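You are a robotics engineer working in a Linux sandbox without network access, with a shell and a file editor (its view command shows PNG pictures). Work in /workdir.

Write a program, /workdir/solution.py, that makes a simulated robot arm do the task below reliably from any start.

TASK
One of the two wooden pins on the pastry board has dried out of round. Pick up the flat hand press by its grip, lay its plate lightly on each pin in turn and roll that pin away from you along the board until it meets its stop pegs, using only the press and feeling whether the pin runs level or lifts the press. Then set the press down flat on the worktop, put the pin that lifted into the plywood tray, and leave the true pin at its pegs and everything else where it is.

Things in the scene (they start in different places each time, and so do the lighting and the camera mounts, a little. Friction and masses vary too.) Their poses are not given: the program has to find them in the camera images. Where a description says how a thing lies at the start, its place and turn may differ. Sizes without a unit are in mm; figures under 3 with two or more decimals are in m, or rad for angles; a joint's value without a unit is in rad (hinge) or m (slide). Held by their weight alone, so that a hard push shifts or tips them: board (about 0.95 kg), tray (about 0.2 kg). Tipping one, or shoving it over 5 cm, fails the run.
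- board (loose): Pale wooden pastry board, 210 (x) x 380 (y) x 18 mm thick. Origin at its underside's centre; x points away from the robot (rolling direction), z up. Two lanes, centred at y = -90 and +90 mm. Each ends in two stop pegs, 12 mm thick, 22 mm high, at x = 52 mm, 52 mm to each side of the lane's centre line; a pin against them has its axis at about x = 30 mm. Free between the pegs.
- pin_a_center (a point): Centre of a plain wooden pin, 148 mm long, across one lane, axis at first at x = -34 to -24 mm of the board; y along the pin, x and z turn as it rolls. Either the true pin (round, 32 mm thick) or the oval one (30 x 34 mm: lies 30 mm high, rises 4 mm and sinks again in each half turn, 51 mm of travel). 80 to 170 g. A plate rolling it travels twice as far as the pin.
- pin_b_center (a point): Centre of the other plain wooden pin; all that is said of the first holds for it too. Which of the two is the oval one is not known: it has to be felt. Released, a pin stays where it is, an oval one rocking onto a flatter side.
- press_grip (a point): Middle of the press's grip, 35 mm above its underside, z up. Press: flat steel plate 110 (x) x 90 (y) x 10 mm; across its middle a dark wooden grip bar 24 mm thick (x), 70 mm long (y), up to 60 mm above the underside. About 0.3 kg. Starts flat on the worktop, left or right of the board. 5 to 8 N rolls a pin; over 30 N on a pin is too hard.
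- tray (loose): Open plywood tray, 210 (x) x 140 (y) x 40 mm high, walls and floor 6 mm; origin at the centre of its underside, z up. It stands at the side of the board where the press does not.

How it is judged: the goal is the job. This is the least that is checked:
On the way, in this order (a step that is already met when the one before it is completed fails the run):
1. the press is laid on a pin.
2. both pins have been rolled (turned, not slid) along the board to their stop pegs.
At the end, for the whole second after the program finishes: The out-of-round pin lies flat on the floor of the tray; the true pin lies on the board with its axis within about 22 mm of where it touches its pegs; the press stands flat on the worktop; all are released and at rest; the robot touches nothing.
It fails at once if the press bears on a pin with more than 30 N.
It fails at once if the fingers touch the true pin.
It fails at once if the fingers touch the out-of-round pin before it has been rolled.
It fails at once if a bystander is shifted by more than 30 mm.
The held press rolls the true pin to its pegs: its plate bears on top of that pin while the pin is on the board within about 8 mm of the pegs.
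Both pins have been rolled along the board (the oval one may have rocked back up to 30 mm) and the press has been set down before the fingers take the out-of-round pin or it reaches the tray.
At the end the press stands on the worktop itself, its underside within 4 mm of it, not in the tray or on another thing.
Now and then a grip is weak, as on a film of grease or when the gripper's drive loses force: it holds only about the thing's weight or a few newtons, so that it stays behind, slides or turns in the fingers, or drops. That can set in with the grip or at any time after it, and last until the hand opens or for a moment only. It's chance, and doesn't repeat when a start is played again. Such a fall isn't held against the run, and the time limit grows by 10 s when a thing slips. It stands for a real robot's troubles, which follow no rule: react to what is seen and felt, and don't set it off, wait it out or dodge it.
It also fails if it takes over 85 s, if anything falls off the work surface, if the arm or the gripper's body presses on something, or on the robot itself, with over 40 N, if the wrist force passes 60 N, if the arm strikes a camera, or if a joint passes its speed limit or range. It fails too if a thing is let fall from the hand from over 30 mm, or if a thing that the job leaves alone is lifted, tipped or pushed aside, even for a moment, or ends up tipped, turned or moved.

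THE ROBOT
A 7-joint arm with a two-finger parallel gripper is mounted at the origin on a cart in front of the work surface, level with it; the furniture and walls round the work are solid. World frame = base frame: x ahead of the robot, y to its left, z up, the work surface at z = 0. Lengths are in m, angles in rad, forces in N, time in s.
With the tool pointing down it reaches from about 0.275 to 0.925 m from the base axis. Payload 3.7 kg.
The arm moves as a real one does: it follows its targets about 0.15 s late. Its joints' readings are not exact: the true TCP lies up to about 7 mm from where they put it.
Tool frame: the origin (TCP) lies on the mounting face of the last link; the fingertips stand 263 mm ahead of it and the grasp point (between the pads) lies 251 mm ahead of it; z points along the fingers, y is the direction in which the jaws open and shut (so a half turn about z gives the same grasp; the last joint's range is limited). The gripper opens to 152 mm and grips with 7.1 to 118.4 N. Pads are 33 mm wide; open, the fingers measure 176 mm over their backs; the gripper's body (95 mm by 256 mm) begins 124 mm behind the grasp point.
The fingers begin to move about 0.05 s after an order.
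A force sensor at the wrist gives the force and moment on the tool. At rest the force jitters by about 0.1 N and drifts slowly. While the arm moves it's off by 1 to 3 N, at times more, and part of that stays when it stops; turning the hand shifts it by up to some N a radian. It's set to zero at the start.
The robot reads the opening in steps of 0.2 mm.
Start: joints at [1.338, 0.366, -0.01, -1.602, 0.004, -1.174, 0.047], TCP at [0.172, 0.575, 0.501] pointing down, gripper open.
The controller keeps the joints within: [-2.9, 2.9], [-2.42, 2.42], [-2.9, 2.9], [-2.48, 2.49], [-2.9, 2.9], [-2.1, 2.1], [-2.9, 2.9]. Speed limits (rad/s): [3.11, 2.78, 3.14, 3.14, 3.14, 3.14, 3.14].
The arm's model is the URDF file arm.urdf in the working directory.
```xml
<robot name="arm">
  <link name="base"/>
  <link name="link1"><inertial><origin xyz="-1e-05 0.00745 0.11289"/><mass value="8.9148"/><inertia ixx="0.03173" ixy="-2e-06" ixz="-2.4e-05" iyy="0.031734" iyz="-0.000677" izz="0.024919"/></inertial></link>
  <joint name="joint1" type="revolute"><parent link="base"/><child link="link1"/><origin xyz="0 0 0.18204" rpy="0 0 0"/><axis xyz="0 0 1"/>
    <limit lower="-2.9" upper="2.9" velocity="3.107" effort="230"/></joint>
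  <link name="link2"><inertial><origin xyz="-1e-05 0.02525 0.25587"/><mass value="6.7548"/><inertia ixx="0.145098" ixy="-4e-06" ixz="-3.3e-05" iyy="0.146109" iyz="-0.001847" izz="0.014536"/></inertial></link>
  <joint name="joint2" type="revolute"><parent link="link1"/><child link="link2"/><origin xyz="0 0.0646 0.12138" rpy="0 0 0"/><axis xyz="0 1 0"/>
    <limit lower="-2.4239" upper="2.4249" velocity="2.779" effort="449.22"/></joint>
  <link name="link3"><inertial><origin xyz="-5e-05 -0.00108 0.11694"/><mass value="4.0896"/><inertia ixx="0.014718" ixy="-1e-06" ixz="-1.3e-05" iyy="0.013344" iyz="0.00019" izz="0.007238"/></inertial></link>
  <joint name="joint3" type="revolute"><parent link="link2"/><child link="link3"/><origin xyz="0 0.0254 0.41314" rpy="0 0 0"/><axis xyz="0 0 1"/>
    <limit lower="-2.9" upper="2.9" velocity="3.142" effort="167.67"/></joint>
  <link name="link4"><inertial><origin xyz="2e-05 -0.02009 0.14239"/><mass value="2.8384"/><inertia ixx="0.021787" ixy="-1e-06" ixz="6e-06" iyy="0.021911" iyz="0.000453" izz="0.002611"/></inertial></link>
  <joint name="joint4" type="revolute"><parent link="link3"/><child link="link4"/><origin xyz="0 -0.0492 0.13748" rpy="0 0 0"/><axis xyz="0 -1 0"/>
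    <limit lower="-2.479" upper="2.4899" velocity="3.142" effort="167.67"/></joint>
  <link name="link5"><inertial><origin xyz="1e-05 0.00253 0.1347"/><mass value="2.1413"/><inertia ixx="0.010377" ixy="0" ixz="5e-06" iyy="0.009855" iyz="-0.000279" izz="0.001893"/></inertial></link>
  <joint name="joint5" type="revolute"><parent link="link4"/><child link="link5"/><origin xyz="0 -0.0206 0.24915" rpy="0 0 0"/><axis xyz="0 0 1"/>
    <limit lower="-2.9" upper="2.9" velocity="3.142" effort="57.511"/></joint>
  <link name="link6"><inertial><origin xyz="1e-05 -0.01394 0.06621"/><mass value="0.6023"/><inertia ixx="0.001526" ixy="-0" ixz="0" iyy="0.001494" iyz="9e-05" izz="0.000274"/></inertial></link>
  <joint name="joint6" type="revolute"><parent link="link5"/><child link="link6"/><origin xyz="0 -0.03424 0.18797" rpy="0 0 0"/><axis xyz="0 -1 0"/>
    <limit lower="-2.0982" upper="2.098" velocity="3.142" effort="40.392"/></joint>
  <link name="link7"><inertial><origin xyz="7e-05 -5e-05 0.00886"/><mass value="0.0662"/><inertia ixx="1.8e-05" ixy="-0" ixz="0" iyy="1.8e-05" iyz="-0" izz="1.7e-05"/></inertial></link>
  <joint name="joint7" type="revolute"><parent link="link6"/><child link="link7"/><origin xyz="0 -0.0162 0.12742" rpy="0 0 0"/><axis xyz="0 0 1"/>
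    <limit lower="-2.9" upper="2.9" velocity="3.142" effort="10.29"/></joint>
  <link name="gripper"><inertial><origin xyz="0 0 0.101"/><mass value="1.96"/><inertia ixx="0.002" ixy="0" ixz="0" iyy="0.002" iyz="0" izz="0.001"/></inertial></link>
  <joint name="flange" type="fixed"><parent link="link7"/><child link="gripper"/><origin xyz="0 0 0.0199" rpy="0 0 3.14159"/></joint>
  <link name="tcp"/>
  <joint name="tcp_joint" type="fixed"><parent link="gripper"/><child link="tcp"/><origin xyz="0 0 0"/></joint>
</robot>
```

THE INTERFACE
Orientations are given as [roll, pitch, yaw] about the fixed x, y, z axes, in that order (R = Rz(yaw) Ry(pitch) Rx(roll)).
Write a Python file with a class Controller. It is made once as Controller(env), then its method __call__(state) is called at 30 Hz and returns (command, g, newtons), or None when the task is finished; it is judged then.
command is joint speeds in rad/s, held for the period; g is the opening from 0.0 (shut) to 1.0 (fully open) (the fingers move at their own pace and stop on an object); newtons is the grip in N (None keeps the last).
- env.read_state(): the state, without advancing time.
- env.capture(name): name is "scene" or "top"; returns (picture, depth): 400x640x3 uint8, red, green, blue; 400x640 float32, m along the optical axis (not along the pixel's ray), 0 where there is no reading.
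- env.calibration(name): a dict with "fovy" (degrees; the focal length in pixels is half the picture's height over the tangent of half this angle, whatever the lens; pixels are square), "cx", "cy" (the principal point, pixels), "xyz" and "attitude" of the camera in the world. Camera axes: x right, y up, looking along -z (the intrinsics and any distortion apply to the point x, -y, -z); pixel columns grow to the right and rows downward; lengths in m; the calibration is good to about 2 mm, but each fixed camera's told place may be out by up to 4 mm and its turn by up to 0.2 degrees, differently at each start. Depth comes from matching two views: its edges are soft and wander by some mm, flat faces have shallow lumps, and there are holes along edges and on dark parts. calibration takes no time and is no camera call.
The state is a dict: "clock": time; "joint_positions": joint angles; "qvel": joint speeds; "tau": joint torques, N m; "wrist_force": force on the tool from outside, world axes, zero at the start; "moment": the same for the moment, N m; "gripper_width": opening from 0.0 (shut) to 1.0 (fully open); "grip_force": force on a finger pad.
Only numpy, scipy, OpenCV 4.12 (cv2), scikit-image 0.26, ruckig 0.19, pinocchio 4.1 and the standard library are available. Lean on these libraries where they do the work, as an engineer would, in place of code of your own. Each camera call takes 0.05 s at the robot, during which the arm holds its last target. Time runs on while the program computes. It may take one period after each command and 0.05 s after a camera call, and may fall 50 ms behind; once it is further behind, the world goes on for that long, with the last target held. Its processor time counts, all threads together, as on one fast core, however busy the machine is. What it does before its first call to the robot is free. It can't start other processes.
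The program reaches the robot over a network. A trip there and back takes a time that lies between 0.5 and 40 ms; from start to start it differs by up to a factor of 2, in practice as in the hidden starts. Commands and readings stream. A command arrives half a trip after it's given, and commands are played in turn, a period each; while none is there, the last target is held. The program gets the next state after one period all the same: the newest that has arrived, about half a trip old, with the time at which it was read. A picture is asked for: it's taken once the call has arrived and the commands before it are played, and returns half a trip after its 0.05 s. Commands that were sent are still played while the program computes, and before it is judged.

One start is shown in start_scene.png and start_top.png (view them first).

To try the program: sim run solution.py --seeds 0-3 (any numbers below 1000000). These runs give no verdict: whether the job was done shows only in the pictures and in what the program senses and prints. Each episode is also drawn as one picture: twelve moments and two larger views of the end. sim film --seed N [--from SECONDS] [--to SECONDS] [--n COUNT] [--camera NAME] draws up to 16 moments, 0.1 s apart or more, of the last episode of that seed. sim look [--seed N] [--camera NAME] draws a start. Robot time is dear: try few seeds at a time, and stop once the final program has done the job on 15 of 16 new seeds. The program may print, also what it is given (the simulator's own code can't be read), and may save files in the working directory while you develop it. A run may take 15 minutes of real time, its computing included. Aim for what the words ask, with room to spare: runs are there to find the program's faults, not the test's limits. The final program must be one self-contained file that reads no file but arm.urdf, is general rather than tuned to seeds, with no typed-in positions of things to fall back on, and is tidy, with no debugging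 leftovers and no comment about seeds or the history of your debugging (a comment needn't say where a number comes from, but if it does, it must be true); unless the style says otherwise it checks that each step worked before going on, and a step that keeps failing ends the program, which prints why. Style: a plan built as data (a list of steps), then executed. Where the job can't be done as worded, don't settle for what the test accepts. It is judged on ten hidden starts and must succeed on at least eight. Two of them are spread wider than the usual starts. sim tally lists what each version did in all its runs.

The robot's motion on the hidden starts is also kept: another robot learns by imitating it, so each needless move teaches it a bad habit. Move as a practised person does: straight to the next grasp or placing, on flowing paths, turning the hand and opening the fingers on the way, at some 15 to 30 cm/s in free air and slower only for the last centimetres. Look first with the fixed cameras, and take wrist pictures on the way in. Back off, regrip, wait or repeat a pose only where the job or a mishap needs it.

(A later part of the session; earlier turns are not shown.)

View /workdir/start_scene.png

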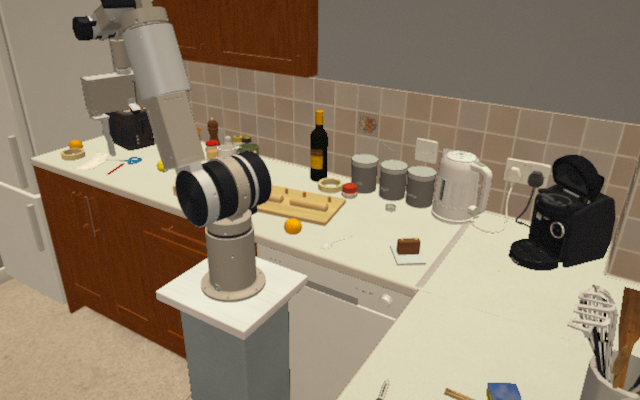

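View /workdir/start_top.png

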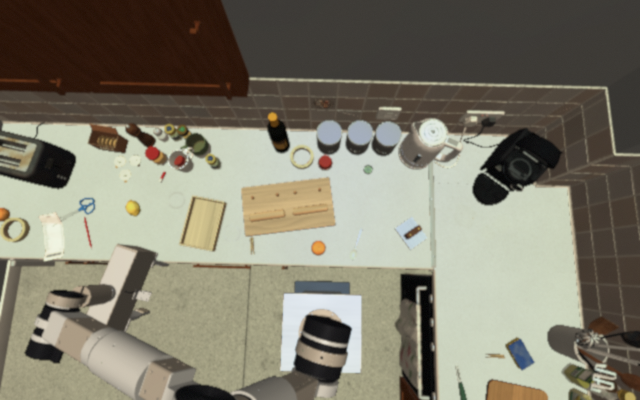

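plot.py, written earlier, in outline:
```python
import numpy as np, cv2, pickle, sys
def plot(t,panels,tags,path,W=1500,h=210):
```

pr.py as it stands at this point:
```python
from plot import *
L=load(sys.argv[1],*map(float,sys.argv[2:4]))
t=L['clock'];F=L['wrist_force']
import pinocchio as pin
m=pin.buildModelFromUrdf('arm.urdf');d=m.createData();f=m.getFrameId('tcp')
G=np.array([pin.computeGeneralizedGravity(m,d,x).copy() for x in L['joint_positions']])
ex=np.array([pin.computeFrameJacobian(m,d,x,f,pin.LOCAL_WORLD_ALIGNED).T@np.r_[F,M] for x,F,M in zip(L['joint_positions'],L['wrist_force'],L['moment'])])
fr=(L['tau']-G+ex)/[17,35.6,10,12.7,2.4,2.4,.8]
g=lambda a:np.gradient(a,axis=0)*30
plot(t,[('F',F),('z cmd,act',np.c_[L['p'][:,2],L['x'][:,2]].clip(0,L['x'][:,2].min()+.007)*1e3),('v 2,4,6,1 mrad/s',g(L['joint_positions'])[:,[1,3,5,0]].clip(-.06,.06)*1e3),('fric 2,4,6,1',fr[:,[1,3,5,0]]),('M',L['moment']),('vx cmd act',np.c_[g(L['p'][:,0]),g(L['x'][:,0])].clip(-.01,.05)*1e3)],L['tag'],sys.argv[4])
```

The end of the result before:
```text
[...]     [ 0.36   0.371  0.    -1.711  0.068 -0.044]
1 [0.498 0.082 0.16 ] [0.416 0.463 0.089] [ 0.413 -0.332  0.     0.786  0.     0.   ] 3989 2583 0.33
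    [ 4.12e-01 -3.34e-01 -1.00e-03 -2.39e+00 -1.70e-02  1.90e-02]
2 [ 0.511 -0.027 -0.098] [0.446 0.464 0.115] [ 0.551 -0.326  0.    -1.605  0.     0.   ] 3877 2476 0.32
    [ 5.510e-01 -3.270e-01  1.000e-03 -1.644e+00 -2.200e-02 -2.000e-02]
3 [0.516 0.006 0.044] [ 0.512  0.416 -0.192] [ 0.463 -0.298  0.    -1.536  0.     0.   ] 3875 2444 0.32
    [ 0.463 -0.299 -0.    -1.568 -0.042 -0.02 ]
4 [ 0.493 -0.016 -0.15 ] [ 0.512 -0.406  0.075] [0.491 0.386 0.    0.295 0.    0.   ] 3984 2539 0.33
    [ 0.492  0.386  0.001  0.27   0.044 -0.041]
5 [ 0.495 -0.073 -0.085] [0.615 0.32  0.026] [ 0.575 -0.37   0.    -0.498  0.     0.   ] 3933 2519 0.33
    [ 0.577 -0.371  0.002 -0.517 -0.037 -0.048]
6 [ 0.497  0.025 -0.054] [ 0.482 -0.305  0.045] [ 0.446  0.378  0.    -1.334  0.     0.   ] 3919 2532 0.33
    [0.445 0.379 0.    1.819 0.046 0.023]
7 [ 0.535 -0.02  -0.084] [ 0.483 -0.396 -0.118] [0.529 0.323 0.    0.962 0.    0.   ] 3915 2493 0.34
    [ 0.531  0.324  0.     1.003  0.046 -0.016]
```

```bash
cd /workdir; sim run dev.py --seeds 4-7
```

```text
seed 4: ran (30.91 s, 0.48 s of it while the program computed)
  peaks (forces smoothed over 0.04 s; joint_speed as a share of its limit): {'wrist_N': 14.57, 'joint_speed': 0.29}
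  printed:
    LOG 3780
    The pin in lane +0.09 lifted the press by 3.3 mm.
    DEV True 0.0174 -0.0006 0.0305 [ 0.024 -0.454  0.001  0.008]
    The pin in lane -0.09 lifted the press by 0.0 mm.
    DEV True 0.006 0.0016 0.031 [-0.032  0.496  0.    -0.   ]
    Done: the out-of-round pin is in the tray.
seed 5: ran (48.57 s, 0.69 s of it while the program computed)
  peaks (forces smoothed over 0.04 s; joint_speed as a share of its limit): {'wrist_N': 26.17, 'joint_speed': 0.6}
  printed:
    LOG 1378
    11.1 s, roll: the plate does not ride on the pin
    The pin in lane -0.09 lifted the press by 1.5 mm.
    DEV True 0.0125 -0.0004 0.0221 [ 0.029  0.08   0.039 -0.032]
    The pin in lane +0.09 lifted the press by 0.2 mm.
    DEV True 0.0066 0.009 0.0317 [-0.056  0.442  0.001 -0.008]
    36.0 s, take_oval: the fingers did not close on the pin
    Done: the out-of-round pin is in the tray.
seed 6: ran (30.13 s, 0.47 s of it while the program computed)
  peaks (forces smoothed over 0.04 s; joint_speed as a share of its limit): {'wrist_N': 18.55, 'joint_speed': 0.58}
  printed:
    LOG 9115
    The pin in lane +0.09 lifted the press by 0.1 mm.
    DEV True 0.0091 0.0013 0.0312 [-0.027  0.492 -0.    -0.   ]
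    The pin in lane -0.09 lifted the press by 3.3 mm.
    DEV True 0.0152 -0.0008 0.0304 [ 0.028 -0.482  0.008  0.006]
    Done: the out-of-round pin is in the tray.
seed 7: ran (30.58 s, 0.47 s of it while the program computed)
  peaks (forces smoothed over 0.04 s; joint_speed as a share of its limit): {'wrist_N': 15.41, 'joint_speed': 0.41}
  printed:
    LOG 1293
    The pin in lane +0.09 lifted the press by 3.3 mm.
    DEV True 0.0214 -0.0007 0.0306 [ 0.026 -0.465  0.003  0.009]
    The pin in lane -0.09 lifted the press by 0.1 mm.
    DEV True 0.006 0.0017 0.0309 [-0.033  0.523  0.001  0.001]
    Done: the out-of-round pin is in the tray.
seed 4 drawn, picture: /workdir/pics/film_18_4.png
seed 5 drawn, picture: /workdir/pics/film_18_5.png
seed 6 drawn, picture: /workdir/pics/film_18_6.png
seed 7 drawn, picture: /workdir/pics/film_18_7.png
4 run
```

```bash
cd /workdir; sed -i "s/('vx cmd act'/('grip w,F',np.c_[L['gripper_width']*152,L['grip_force']]),('vx cmd act'/; s/L\['tag'\],sys.argv\[4\])/L['tag'],sys.argv[4],h=180)/" pr.py; python3 pr.py data/log_3780.pkl 5.5 12.8 pics/p.png;python3 plot.py data/log_1378.pkl 0 99 pics/q.png
```

View /workdir/pics/p.png

View /workdir/pics/q.png

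View /workdir/pics/film_18_5.png

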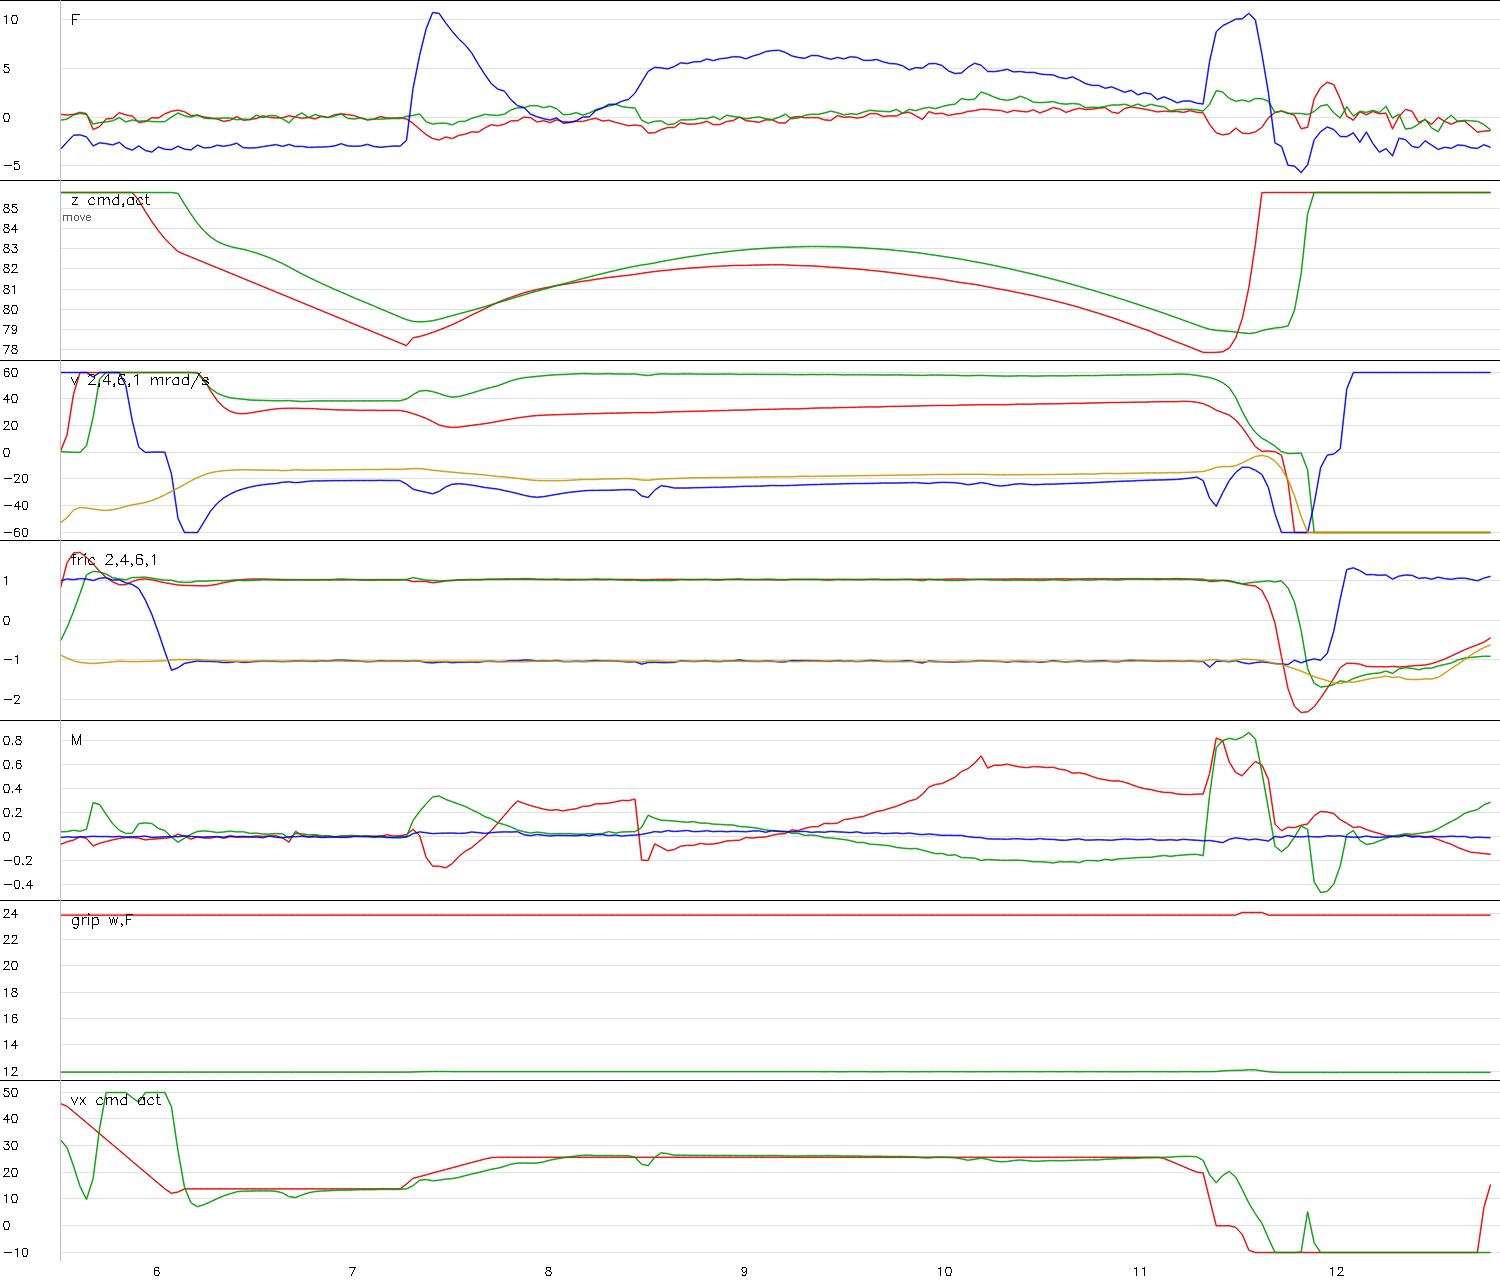

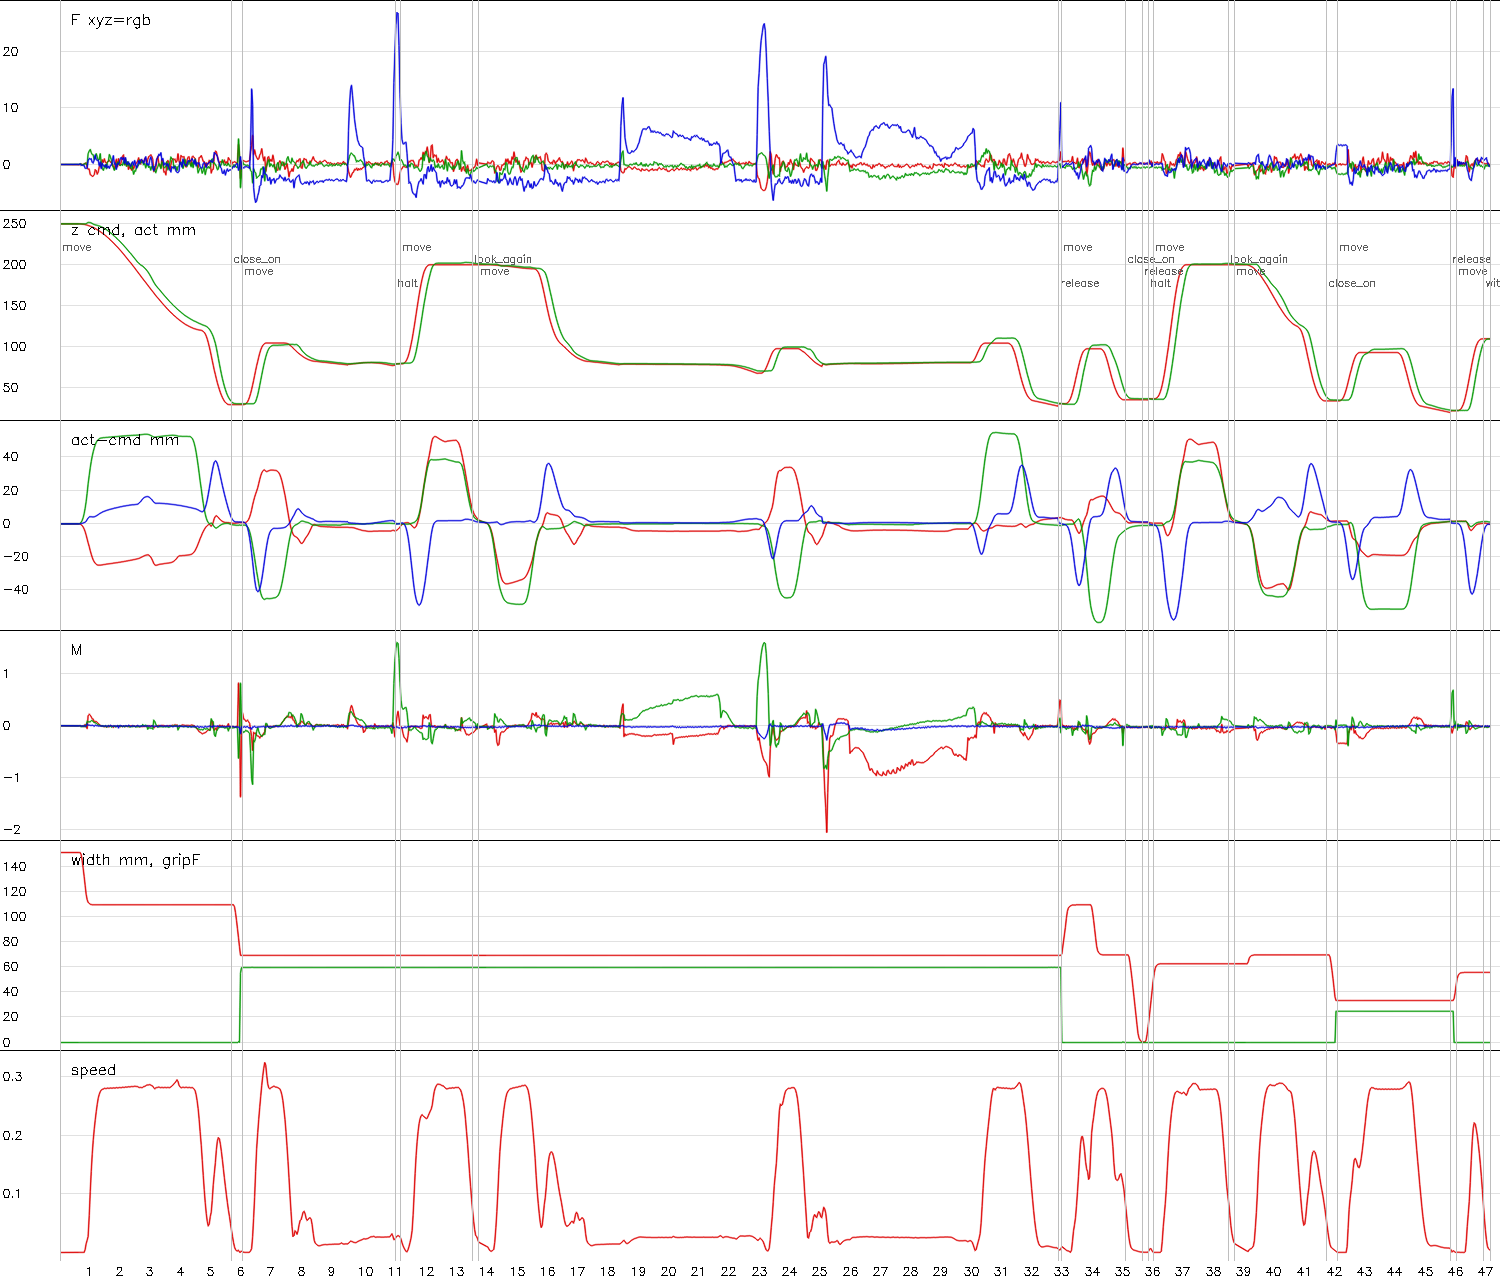

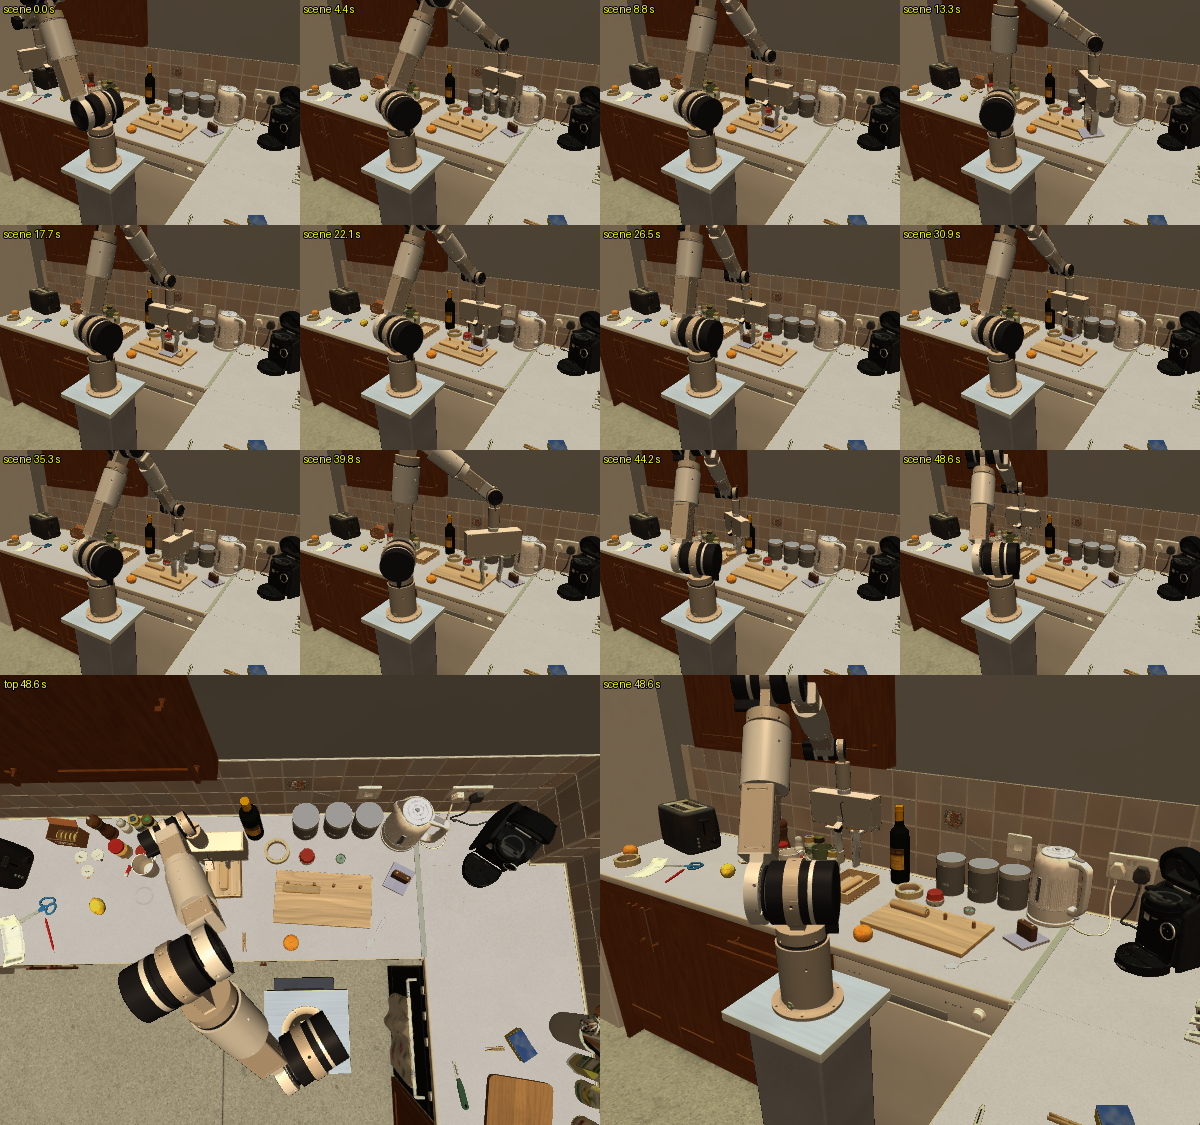

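```bash
cd /workdir; python3 pr.py data/log_1378.pkl 8.5 11.5 pics/p.png;python3 pr.py data/log_1378.pkl 17.8 23.5 pics/q.png; python3 - <<'E'
from plot import *
np.set_printoptions(suppress=True,precision=3,linewidth=200)
for k,a,b in(('1378',18.3,22),('1378',28.5,30.2),('3780',7.2,11.7),('9115',6,13),('1293',15,24)):
    L=load(f'data/log_{k}.pkl',a,b);F=L['wrist_force']+[0,0,3];M=L['moment'];m=F[:,2]>2
    print(k);print(np.c_[L['clock'],L['x']*1e3,F,F[:,:2]/F[:,2:],M[:,:2]/F[:,2:]][m][::5])
E
```

View /workdir/pics/p.png

View /workdir/pics/q.png

```text
1378
[[  18.483  430.98  -157.738   79.699    0.231   -0.449    2.921    0.079   -0.154   -0.015    0.009]
 [  18.65   433.989 -158.149   79.866   -0.718   -0.03     7.758   -0.093   -0.004   -0.02     0.013]
 [  18.817  436.695 -158.344   79.924   -0.5      0.045    4.976   -0.1      0.009   -0.031    0.024]
 [  18.983  440.29  -158.609   79.901   -0.522    0.042    5.512   -0.095    0.008   -0.03     0.027]
 [  19.15   444.511 -158.97    79.846   -1.06    -0.04     7.731   -0.137   -0.005   -0.023    0.031]
 [  19.317  448.869 -159.35    79.8     -1.035   -0.311    9.326   -0.111   -0.033   -0.022    0.032]
 [  19.483  453.157 -159.705   79.771   -0.928    0.076    9.241   -0.1      0.008   -0.021    0.037]
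 [  19.65   457.424 -160.049   79.739   -0.935    0.312    8.763   -0.107    0.036   -0.02     0.041]
 [  19.817  461.689 -160.398   79.702   -0.709    0.062    8.657   -0.082    0.007   -0.02     0.045]
 [  19.983  465.96  -160.748   79.658   -0.93    -0.27     8.316   -0.112   -0.032   -0.019    0.048]
 [  20.15   470.235 -161.097   79.615   -1.072   -0.215    7.966   -0.135   -0.027   -0.018    0.053]
 [  20.317  474.627 -161.149   79.566   -0.903   -0.245    8.5     -0.106   -0.029   -0.028    0.058]
 [  20.483  478.891 -161.451   79.521   -0.737    0.173    8.198   -0.09     0.021   -0.027    0.06 ]
 [  20.65   483.195 -161.791   79.464   -0.842   -0.587    7.653   -0.11    -0.077   -0.027    0.069]
 [  20.817  487.564 -162.163   79.403   -1.118   -0.603    7.261   -0.154   -0.083   -0.027    0.076]
 [  20.983  491.903 -162.53    79.341   -0.471   -0.32     7.946   -0.059   -0.04    -0.024    0.073]
 [  21.15   496.23  -162.891   79.287   -0.492   -0.598    7.579   -0.065   -0.079   -0.023    0.075]
 [  21.317  500.546 -163.253   79.232    0.088    0.207    7.104    0.012    0.029   -0.023    0.079]
 [  21.483  504.877 -163.616   79.173   -0.682   -0.159    6.639   -0.103   -0.024   -0.023    0.086]
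 [  21.65   509.195 -163.978   79.099   -0.774   -0.3      6.638   -0.117   -0.045   -0.024    0.089]
 [  21.817  513.679 -164.356   78.991    0.583   -0.019    3.157    0.185   -0.006   -0.013    0.05 ]
 [  21.983  518.074 -164.73    78.812    0.343   -0.288    5.202    0.066   -0.055   -0.002    0.051]]
1378
[[ 28.517 507.778  16.608  81.155  -0.388  -1.571   7.714  -0.05   -0.204  -0.092   0.009]
 [ 28.683 511.988  16.413  81.228  -0.682  -1.722   6.65   -0.103  -0.259  -0.095   0.014]
 [ 28.85  516.225  16.154  81.302   0.129  -1.179   5.661   0.023  -0.208  -0.096   0.018]
 [ 29.017 520.508  15.846  81.37   -0.004  -0.93    4.456  -0.001  -0.209  -0.1     0.022]
 [ 29.183 524.863  15.493  81.431  -0.527  -1.359   4.122  -0.128  -0.33   -0.103   0.023]
 [ 29.35  529.249  15.109  81.482  -0.367  -1.021   4.138  -0.089  -0.247  -0.099   0.029]
 [ 29.517 533.492  14.735  81.514   0.067  -1.264   5.182   0.013  -0.244  -0.106   0.026]
 [ 29.683 537.064  14.409  81.543  -0.05   -1.341   5.824  -0.009  -0.23   -0.095   0.028]
 [ 29.85  540.394  14.123  81.57   -0.224  -1.805   6.746  -0.033  -0.268  -0.095   0.029]
 [ 30.017 543.65   13.91   81.59   -0.584  -0.463   8.123  -0.072  -0.057  -0.033   0.042]
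 [ 30.183 546.52   13.735  81.615  -0.237  -0.14    9.106  -0.026  -0.015  -0.024   0.037]]
3780
[[  7.3   454.913  81.574  79.423  -0.572   0.234   5.981  -0.096   0.039   0.01    0.023]
 [  7.467 457.751  81.223  79.618  -1.997  -0.562  12.725  -0.157  -0.044  -0.02    0.025]
 [  7.633 460.841  80.767  80.062  -1.486   0.129   8.48   -0.175   0.015  -0.005   0.024]
 [  7.8   464.414  80.236  80.541  -0.332   0.802   4.827  -0.069   0.166   0.051   0.017]
 [  7.967 468.333  79.534  81.012  -0.325   1.026   2.887  -0.113   0.355   0.08    0.012]
 [  8.133 472.538  78.81   81.459  -0.386   0.511   2.679  -0.144   0.191   0.088   0.009]
 [  8.3   476.937  78.178  81.871  -0.267   1.194   4.364  -0.061   0.274   0.065   0.01 ]
 [  8.467 481.277  77.592  82.219  -0.848  -0.262   6.655  -0.127  -0.039  -0.029   0.012]
 [  8.633 485.49   76.978  82.504  -1.016  -0.638   8.261  -0.123  -0.077  -0.013   0.016]
 [  8.8   489.892  76.341  82.757  -0.378  -0.101   9.03   -0.042  -0.011  -0.007   0.013]
 [  8.967 494.286  75.708  82.946   0.07    0.029   9.242   0.008   0.003  -0.003   0.009]
 [  9.133 498.672  75.074  83.068  -0.227  -0.207   9.892  -0.023  -0.021   0.001   0.005]
 [  9.3   503.043  74.446  83.13   -0.01    0.233   9.11   -0.001   0.026   0.008   0.001]
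 [  9.467 507.419  73.807  83.124   0.201   0.5     9.181   0.022   0.054   0.013  -0.002]
 [  9.633 511.772  73.179  83.045   0.408   0.758   8.881   0.046   0.085   0.022  -0.007]
 [  9.8   516.111  72.551  82.911   0.469   0.459   8.328   0.056   0.055   0.033  -0.011]
 [  9.967 520.391  71.924  82.705   0.404   0.929   8.564   0.047   0.108   0.051  -0.016]
 [ 10.133 524.631  71.291  82.442   0.647   1.841   8.175   0.079   0.225   0.07   -0.021]
 [ 10.3   528.759  70.601  82.127   0.74    1.877   7.835   0.094   0.24    0.076  -0.025]
 [ 10.467 532.817  69.86   81.76    0.796   1.596   7.651   0.104   0.209   0.077  -0.027]
 [ 10.633 536.873  69.114  81.343   0.545   1.395   7.015   0.078   0.199   0.08   -0.03 ]
 [ 10.8   540.975  68.381  80.877   0.981   1.043   6.319   0.155   0.165   0.077  -0.032]
 [ 10.967 545.16   67.68   80.369   1.093   1.172   5.808   0.188   0.202   0.075  -0.031]
 [ 11.133 549.408  67.003  79.824   0.667   1.107   5.135   0.13    0.216   0.072  -0.03 ]
 [ 11.3   553.727  66.351  79.243   0.557   0.813   4.493   0.124   0.181   0.08   -0.033]
 [ 11.467 557.119  65.794  78.924  -1.654   1.965  12.785  -0.129   0.154   0.049   0.064]
 [ 11.633 558.997  65.509  78.963  -0.998   1.939   9.543  -0.105   0.203   0.063   0.057]]
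9115
[[  6.533 444.729 116.477  81.28   -0.759  -0.579   4.13   -0.184  -0.14    0.003  -0.014]
 [  6.7   447.32  116.739  81.102  -0.57   -1.203   6.875  -0.083  -0.175  -0.027  -0.02 ]
 [  6.867 450.091 116.653  81.105  -0.413  -1.7     8.165  -0.051  -0.208  -0.029  -0.018]
 [  7.033 453.744 116.504  81.057  -0.801  -1.157   8.648  -0.093  -0.134  -0.021  -0.017]
 [  7.2   457.963 116.286  81.053  -0.331  -1.27    8.465  -0.039  -0.15   -0.015  -0.015]
 [  7.367 462.326 116.069  81.063  -0.49   -0.771   8.757  -0.056  -0.088  -0.     -0.013]
 [  7.533 466.664 115.855  81.079  -0.415  -0.501   7.72   -0.054  -0.065   0.017  -0.014]
 [  7.7   470.927 115.601  81.049  -0.252   0.391   8.711  -0.029   0.045   0.027  -0.011]
 [  7.867 475.322 115.382  81.054  -0.444   0.394   8.904  -0.05    0.044   0.036  -0.011]
 [  8.033 479.641 115.158  81.062  -0.39    0.551   7.833  -0.05    0.07    0.053  -0.009]
 [  8.2   483.733 114.987  81.059  -0.638  -0.644   9.83   -0.065  -0.065   0.006  -0.002]
 [  8.367 488.043 114.78   81.075  -0.674  -0.293   8.762  -0.077  -0.033   0.016  -0.003]
 [  8.533 492.35  114.574  81.083  -0.574   0.264   8.643  -0.066   0.031   0.024  -0.001]
 [  8.7   496.664 114.366  81.091  -0.331   0.276   8.802  -0.038   0.031   0.03   -0.   ]
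 [  8.867 500.975 114.155  81.099  -0.368   0.291   8.416  -0.044   0.035   0.038   0.003]
 [  9.033 505.294 113.94   81.101  -0.22    0.649   8.356  -0.026   0.078   0.043   0.004]
 [  9.2   509.618 113.73   81.107  -0.353   0.49    8.406  -0.042   0.058   0.048   0.006]
 [  9.367 513.934 113.516  81.111   0.125   0.936   8.008   0.016   0.117   0.059   0.007]
 [  9.533 518.287 113.291  81.111  -0.426   1.278   8.389  -0.051   0.152   0.069   0.008]
 [  9.7   522.608 113.052  81.113  -0.307   1.713   7.859  -0.039   0.218   0.083   0.011]
 [  9.867 526.897 112.758  81.108  -0.403   1.884   7.995  -0.05    0.236   0.081   0.013]
 [ 10.033 531.175 112.481  81.109  -0.08    1.677   8.064  -0.01    0.208   0.077   0.015]
 [ 10.2   535.471 112.202  81.111  -0.205   1.42    7.978  -0.026   0.178   0.078   0.016]
 [ 10.367 539.742 111.902  81.108  -0.683   1.669   7.579  -0.09    0.22    0.081   0.019]
 [ 10.533 543.995 111.614  81.105   0.041   1.919   7.925   0.005   0.242   0.077   0.02 ]
 [ 10.7   547.601 111.373  81.106  -0.051   1.21    7.803  -0.007   0.155   0.077   0.022]
 [ 10.867 550.892 111.164  81.106  -0.268   1.482   7.571  -0.035   0.196   0.079   0.024]
 [ 11.033 553.498 110.733  81.027  -2.226   0.451   9.734  -0.229   0.046   0.025   0.074]
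 [ 11.533 540.054  92.203 102.541   1.743   1.688   2.514   0.693   0.671   0.071  -0.074]]
1293
[[  15.025  483.786 -106.849   80.717   -0.579   -1.217   10.218   -0.057   -0.119   -0.041   -0.018]
 [  15.192  488.1   -107.166   80.729   -0.283   -0.745    9.865   -0.029   -0.076   -0.035   -0.017]
 [  15.358  492.264 -107.463   80.752   -0.268   -0.924    9.12    -0.029   -0.101   -0.033   -0.015]
 [  15.525  496.454 -107.761   80.771   -0.716   -0.496    8.169   -0.088   -0.061   -0.026   -0.013]
 [  15.692  500.701 -108.065   80.78    -0.34    -0.508    7.827   -0.043   -0.065   -0.022   -0.011]
 [  15.858  504.979 -108.372   80.786   -0.345    0.108    8.264   -0.042    0.013   -0.011   -0.009]
 [  16.025  509.263 -108.683   80.792   -0.761    0.118    8.322   -0.091    0.014   -0.004   -0.008]
 [  16.192  513.547 -108.988   80.797   -0.187    0.534    7.783   -0.024    0.069    0.006   -0.007]
 [  16.358  517.85  -109.3     80.799   -0.356    0.562    7.808   -0.046    0.072    0.013   -0.005]
 [  16.525  522.161 -109.612   80.8      0.16     0.849    8.364    0.019    0.102    0.022   -0.004]
 [  16.692  526.442 -109.919   80.802    0.15     1.272    8.321    0.018    0.153    0.029   -0.002]
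 [  16.858  530.736 -110.233   80.801   -0.105    0.997    8.117   -0.013    0.123    0.036   -0.001]
 [  17.025  535.045 -110.54    80.802   -0.071    1.347    8.195   -0.009    0.164    0.045    0.   ]
 [  17.192  539.337 -110.851   80.803   -0.079    1.488    8.577   -0.009    0.173    0.05     0.002]
 [  17.358  543.624 -111.164   80.805   -0.075    1.744    8.415   -0.009    0.207    0.057    0.004]
 [  17.525  547.909 -111.475   80.804   -0.258    1.893    7.561   -0.034    0.25     0.071    0.005]
 [  17.692  552.216 -111.828   80.801   -0.15     1.641    7.967   -0.019    0.206    0.06     0.009]
 [  17.858  556.512 -112.222   80.8     -0.429    1.578    7.652   -0.056    0.206    0.056    0.012]
 [  18.025  560.818 -112.63    80.798    0.135    1.64     8.328    0.016    0.197    0.058    0.012]
 [  18.192  565.133 -113.073   80.796    0.02     1.735    7.716    0.003    0.225    0.058    0.015]
 [  18.358  569.31  -113.503   80.795   -0.46     1.989    8.066   -0.057    0.247    0.063    0.015]
 [  18.525  572.79  -113.816   80.792   -0.117    1.98     7.824   -0.015    0.253    0.06     0.019]
 [  18.692  576.113 -114.157   80.791   -0.257    1.832    7.362   -0.035    0.249    0.063    0.021]
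 [  18.858  579.269 -114.495   80.774   -1.329    0.952    8.474   -0.157    0.112    0.03     0.069]
 [  19.025  581.903 -114.853   80.724   -1.458    0.369    9.811   -0.149    0.038    0.009    0.075]
 [  21.858  530.997  324.223   30.806   -0.075   -0.126    3.257   -0.023   -0.039   -0.036    0.064]
 [  22.192  531.089  324.274   30.549   -0.094    0.118    3.147   -0.03     0.037    0.001    0.   ]
 [  22.358  531.084  324.275   30.545   -0.187    0.048    2.976   -0.063    0.016    0.003    0.005]
 [  22.692  528.993  323.209   64.564    0.614   -0.164    2.94     0.209   -0.056    0.009   -0.007]
 [  22.858  529.3    321.733   90.457   -1.627    2.368    4.182   -0.389    0.566    0.035    0.027]
 [  23.025  537.153  301.653  102.074    0.195    1.589    2.453    0.08     0.648    0.08    -0.022]
 [  23.192  540.223  258.971  102.497    0.213    1.648    3.213    0.066    0.513    0.008    0.009]
 [  23.392  548.135  202.627  102.699   -0.184   -0.112    3.387   -0.054   -0.033   -0.003    0.005]
 [  23.558  554.434  155.965  102.629   -0.559   -0.384    4.601   -0.122   -0.083   -0.003    0.004]
 [  23.725  560.978  112.807   99.359   -0.67    -0.639    3.436   -0.195   -0.186   -0.039    0.002]
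 [  23.892  567.188   84.723   87.23     1.016   -1.323    4.977    0.204   -0.266   -0.028   -0.008]]
```

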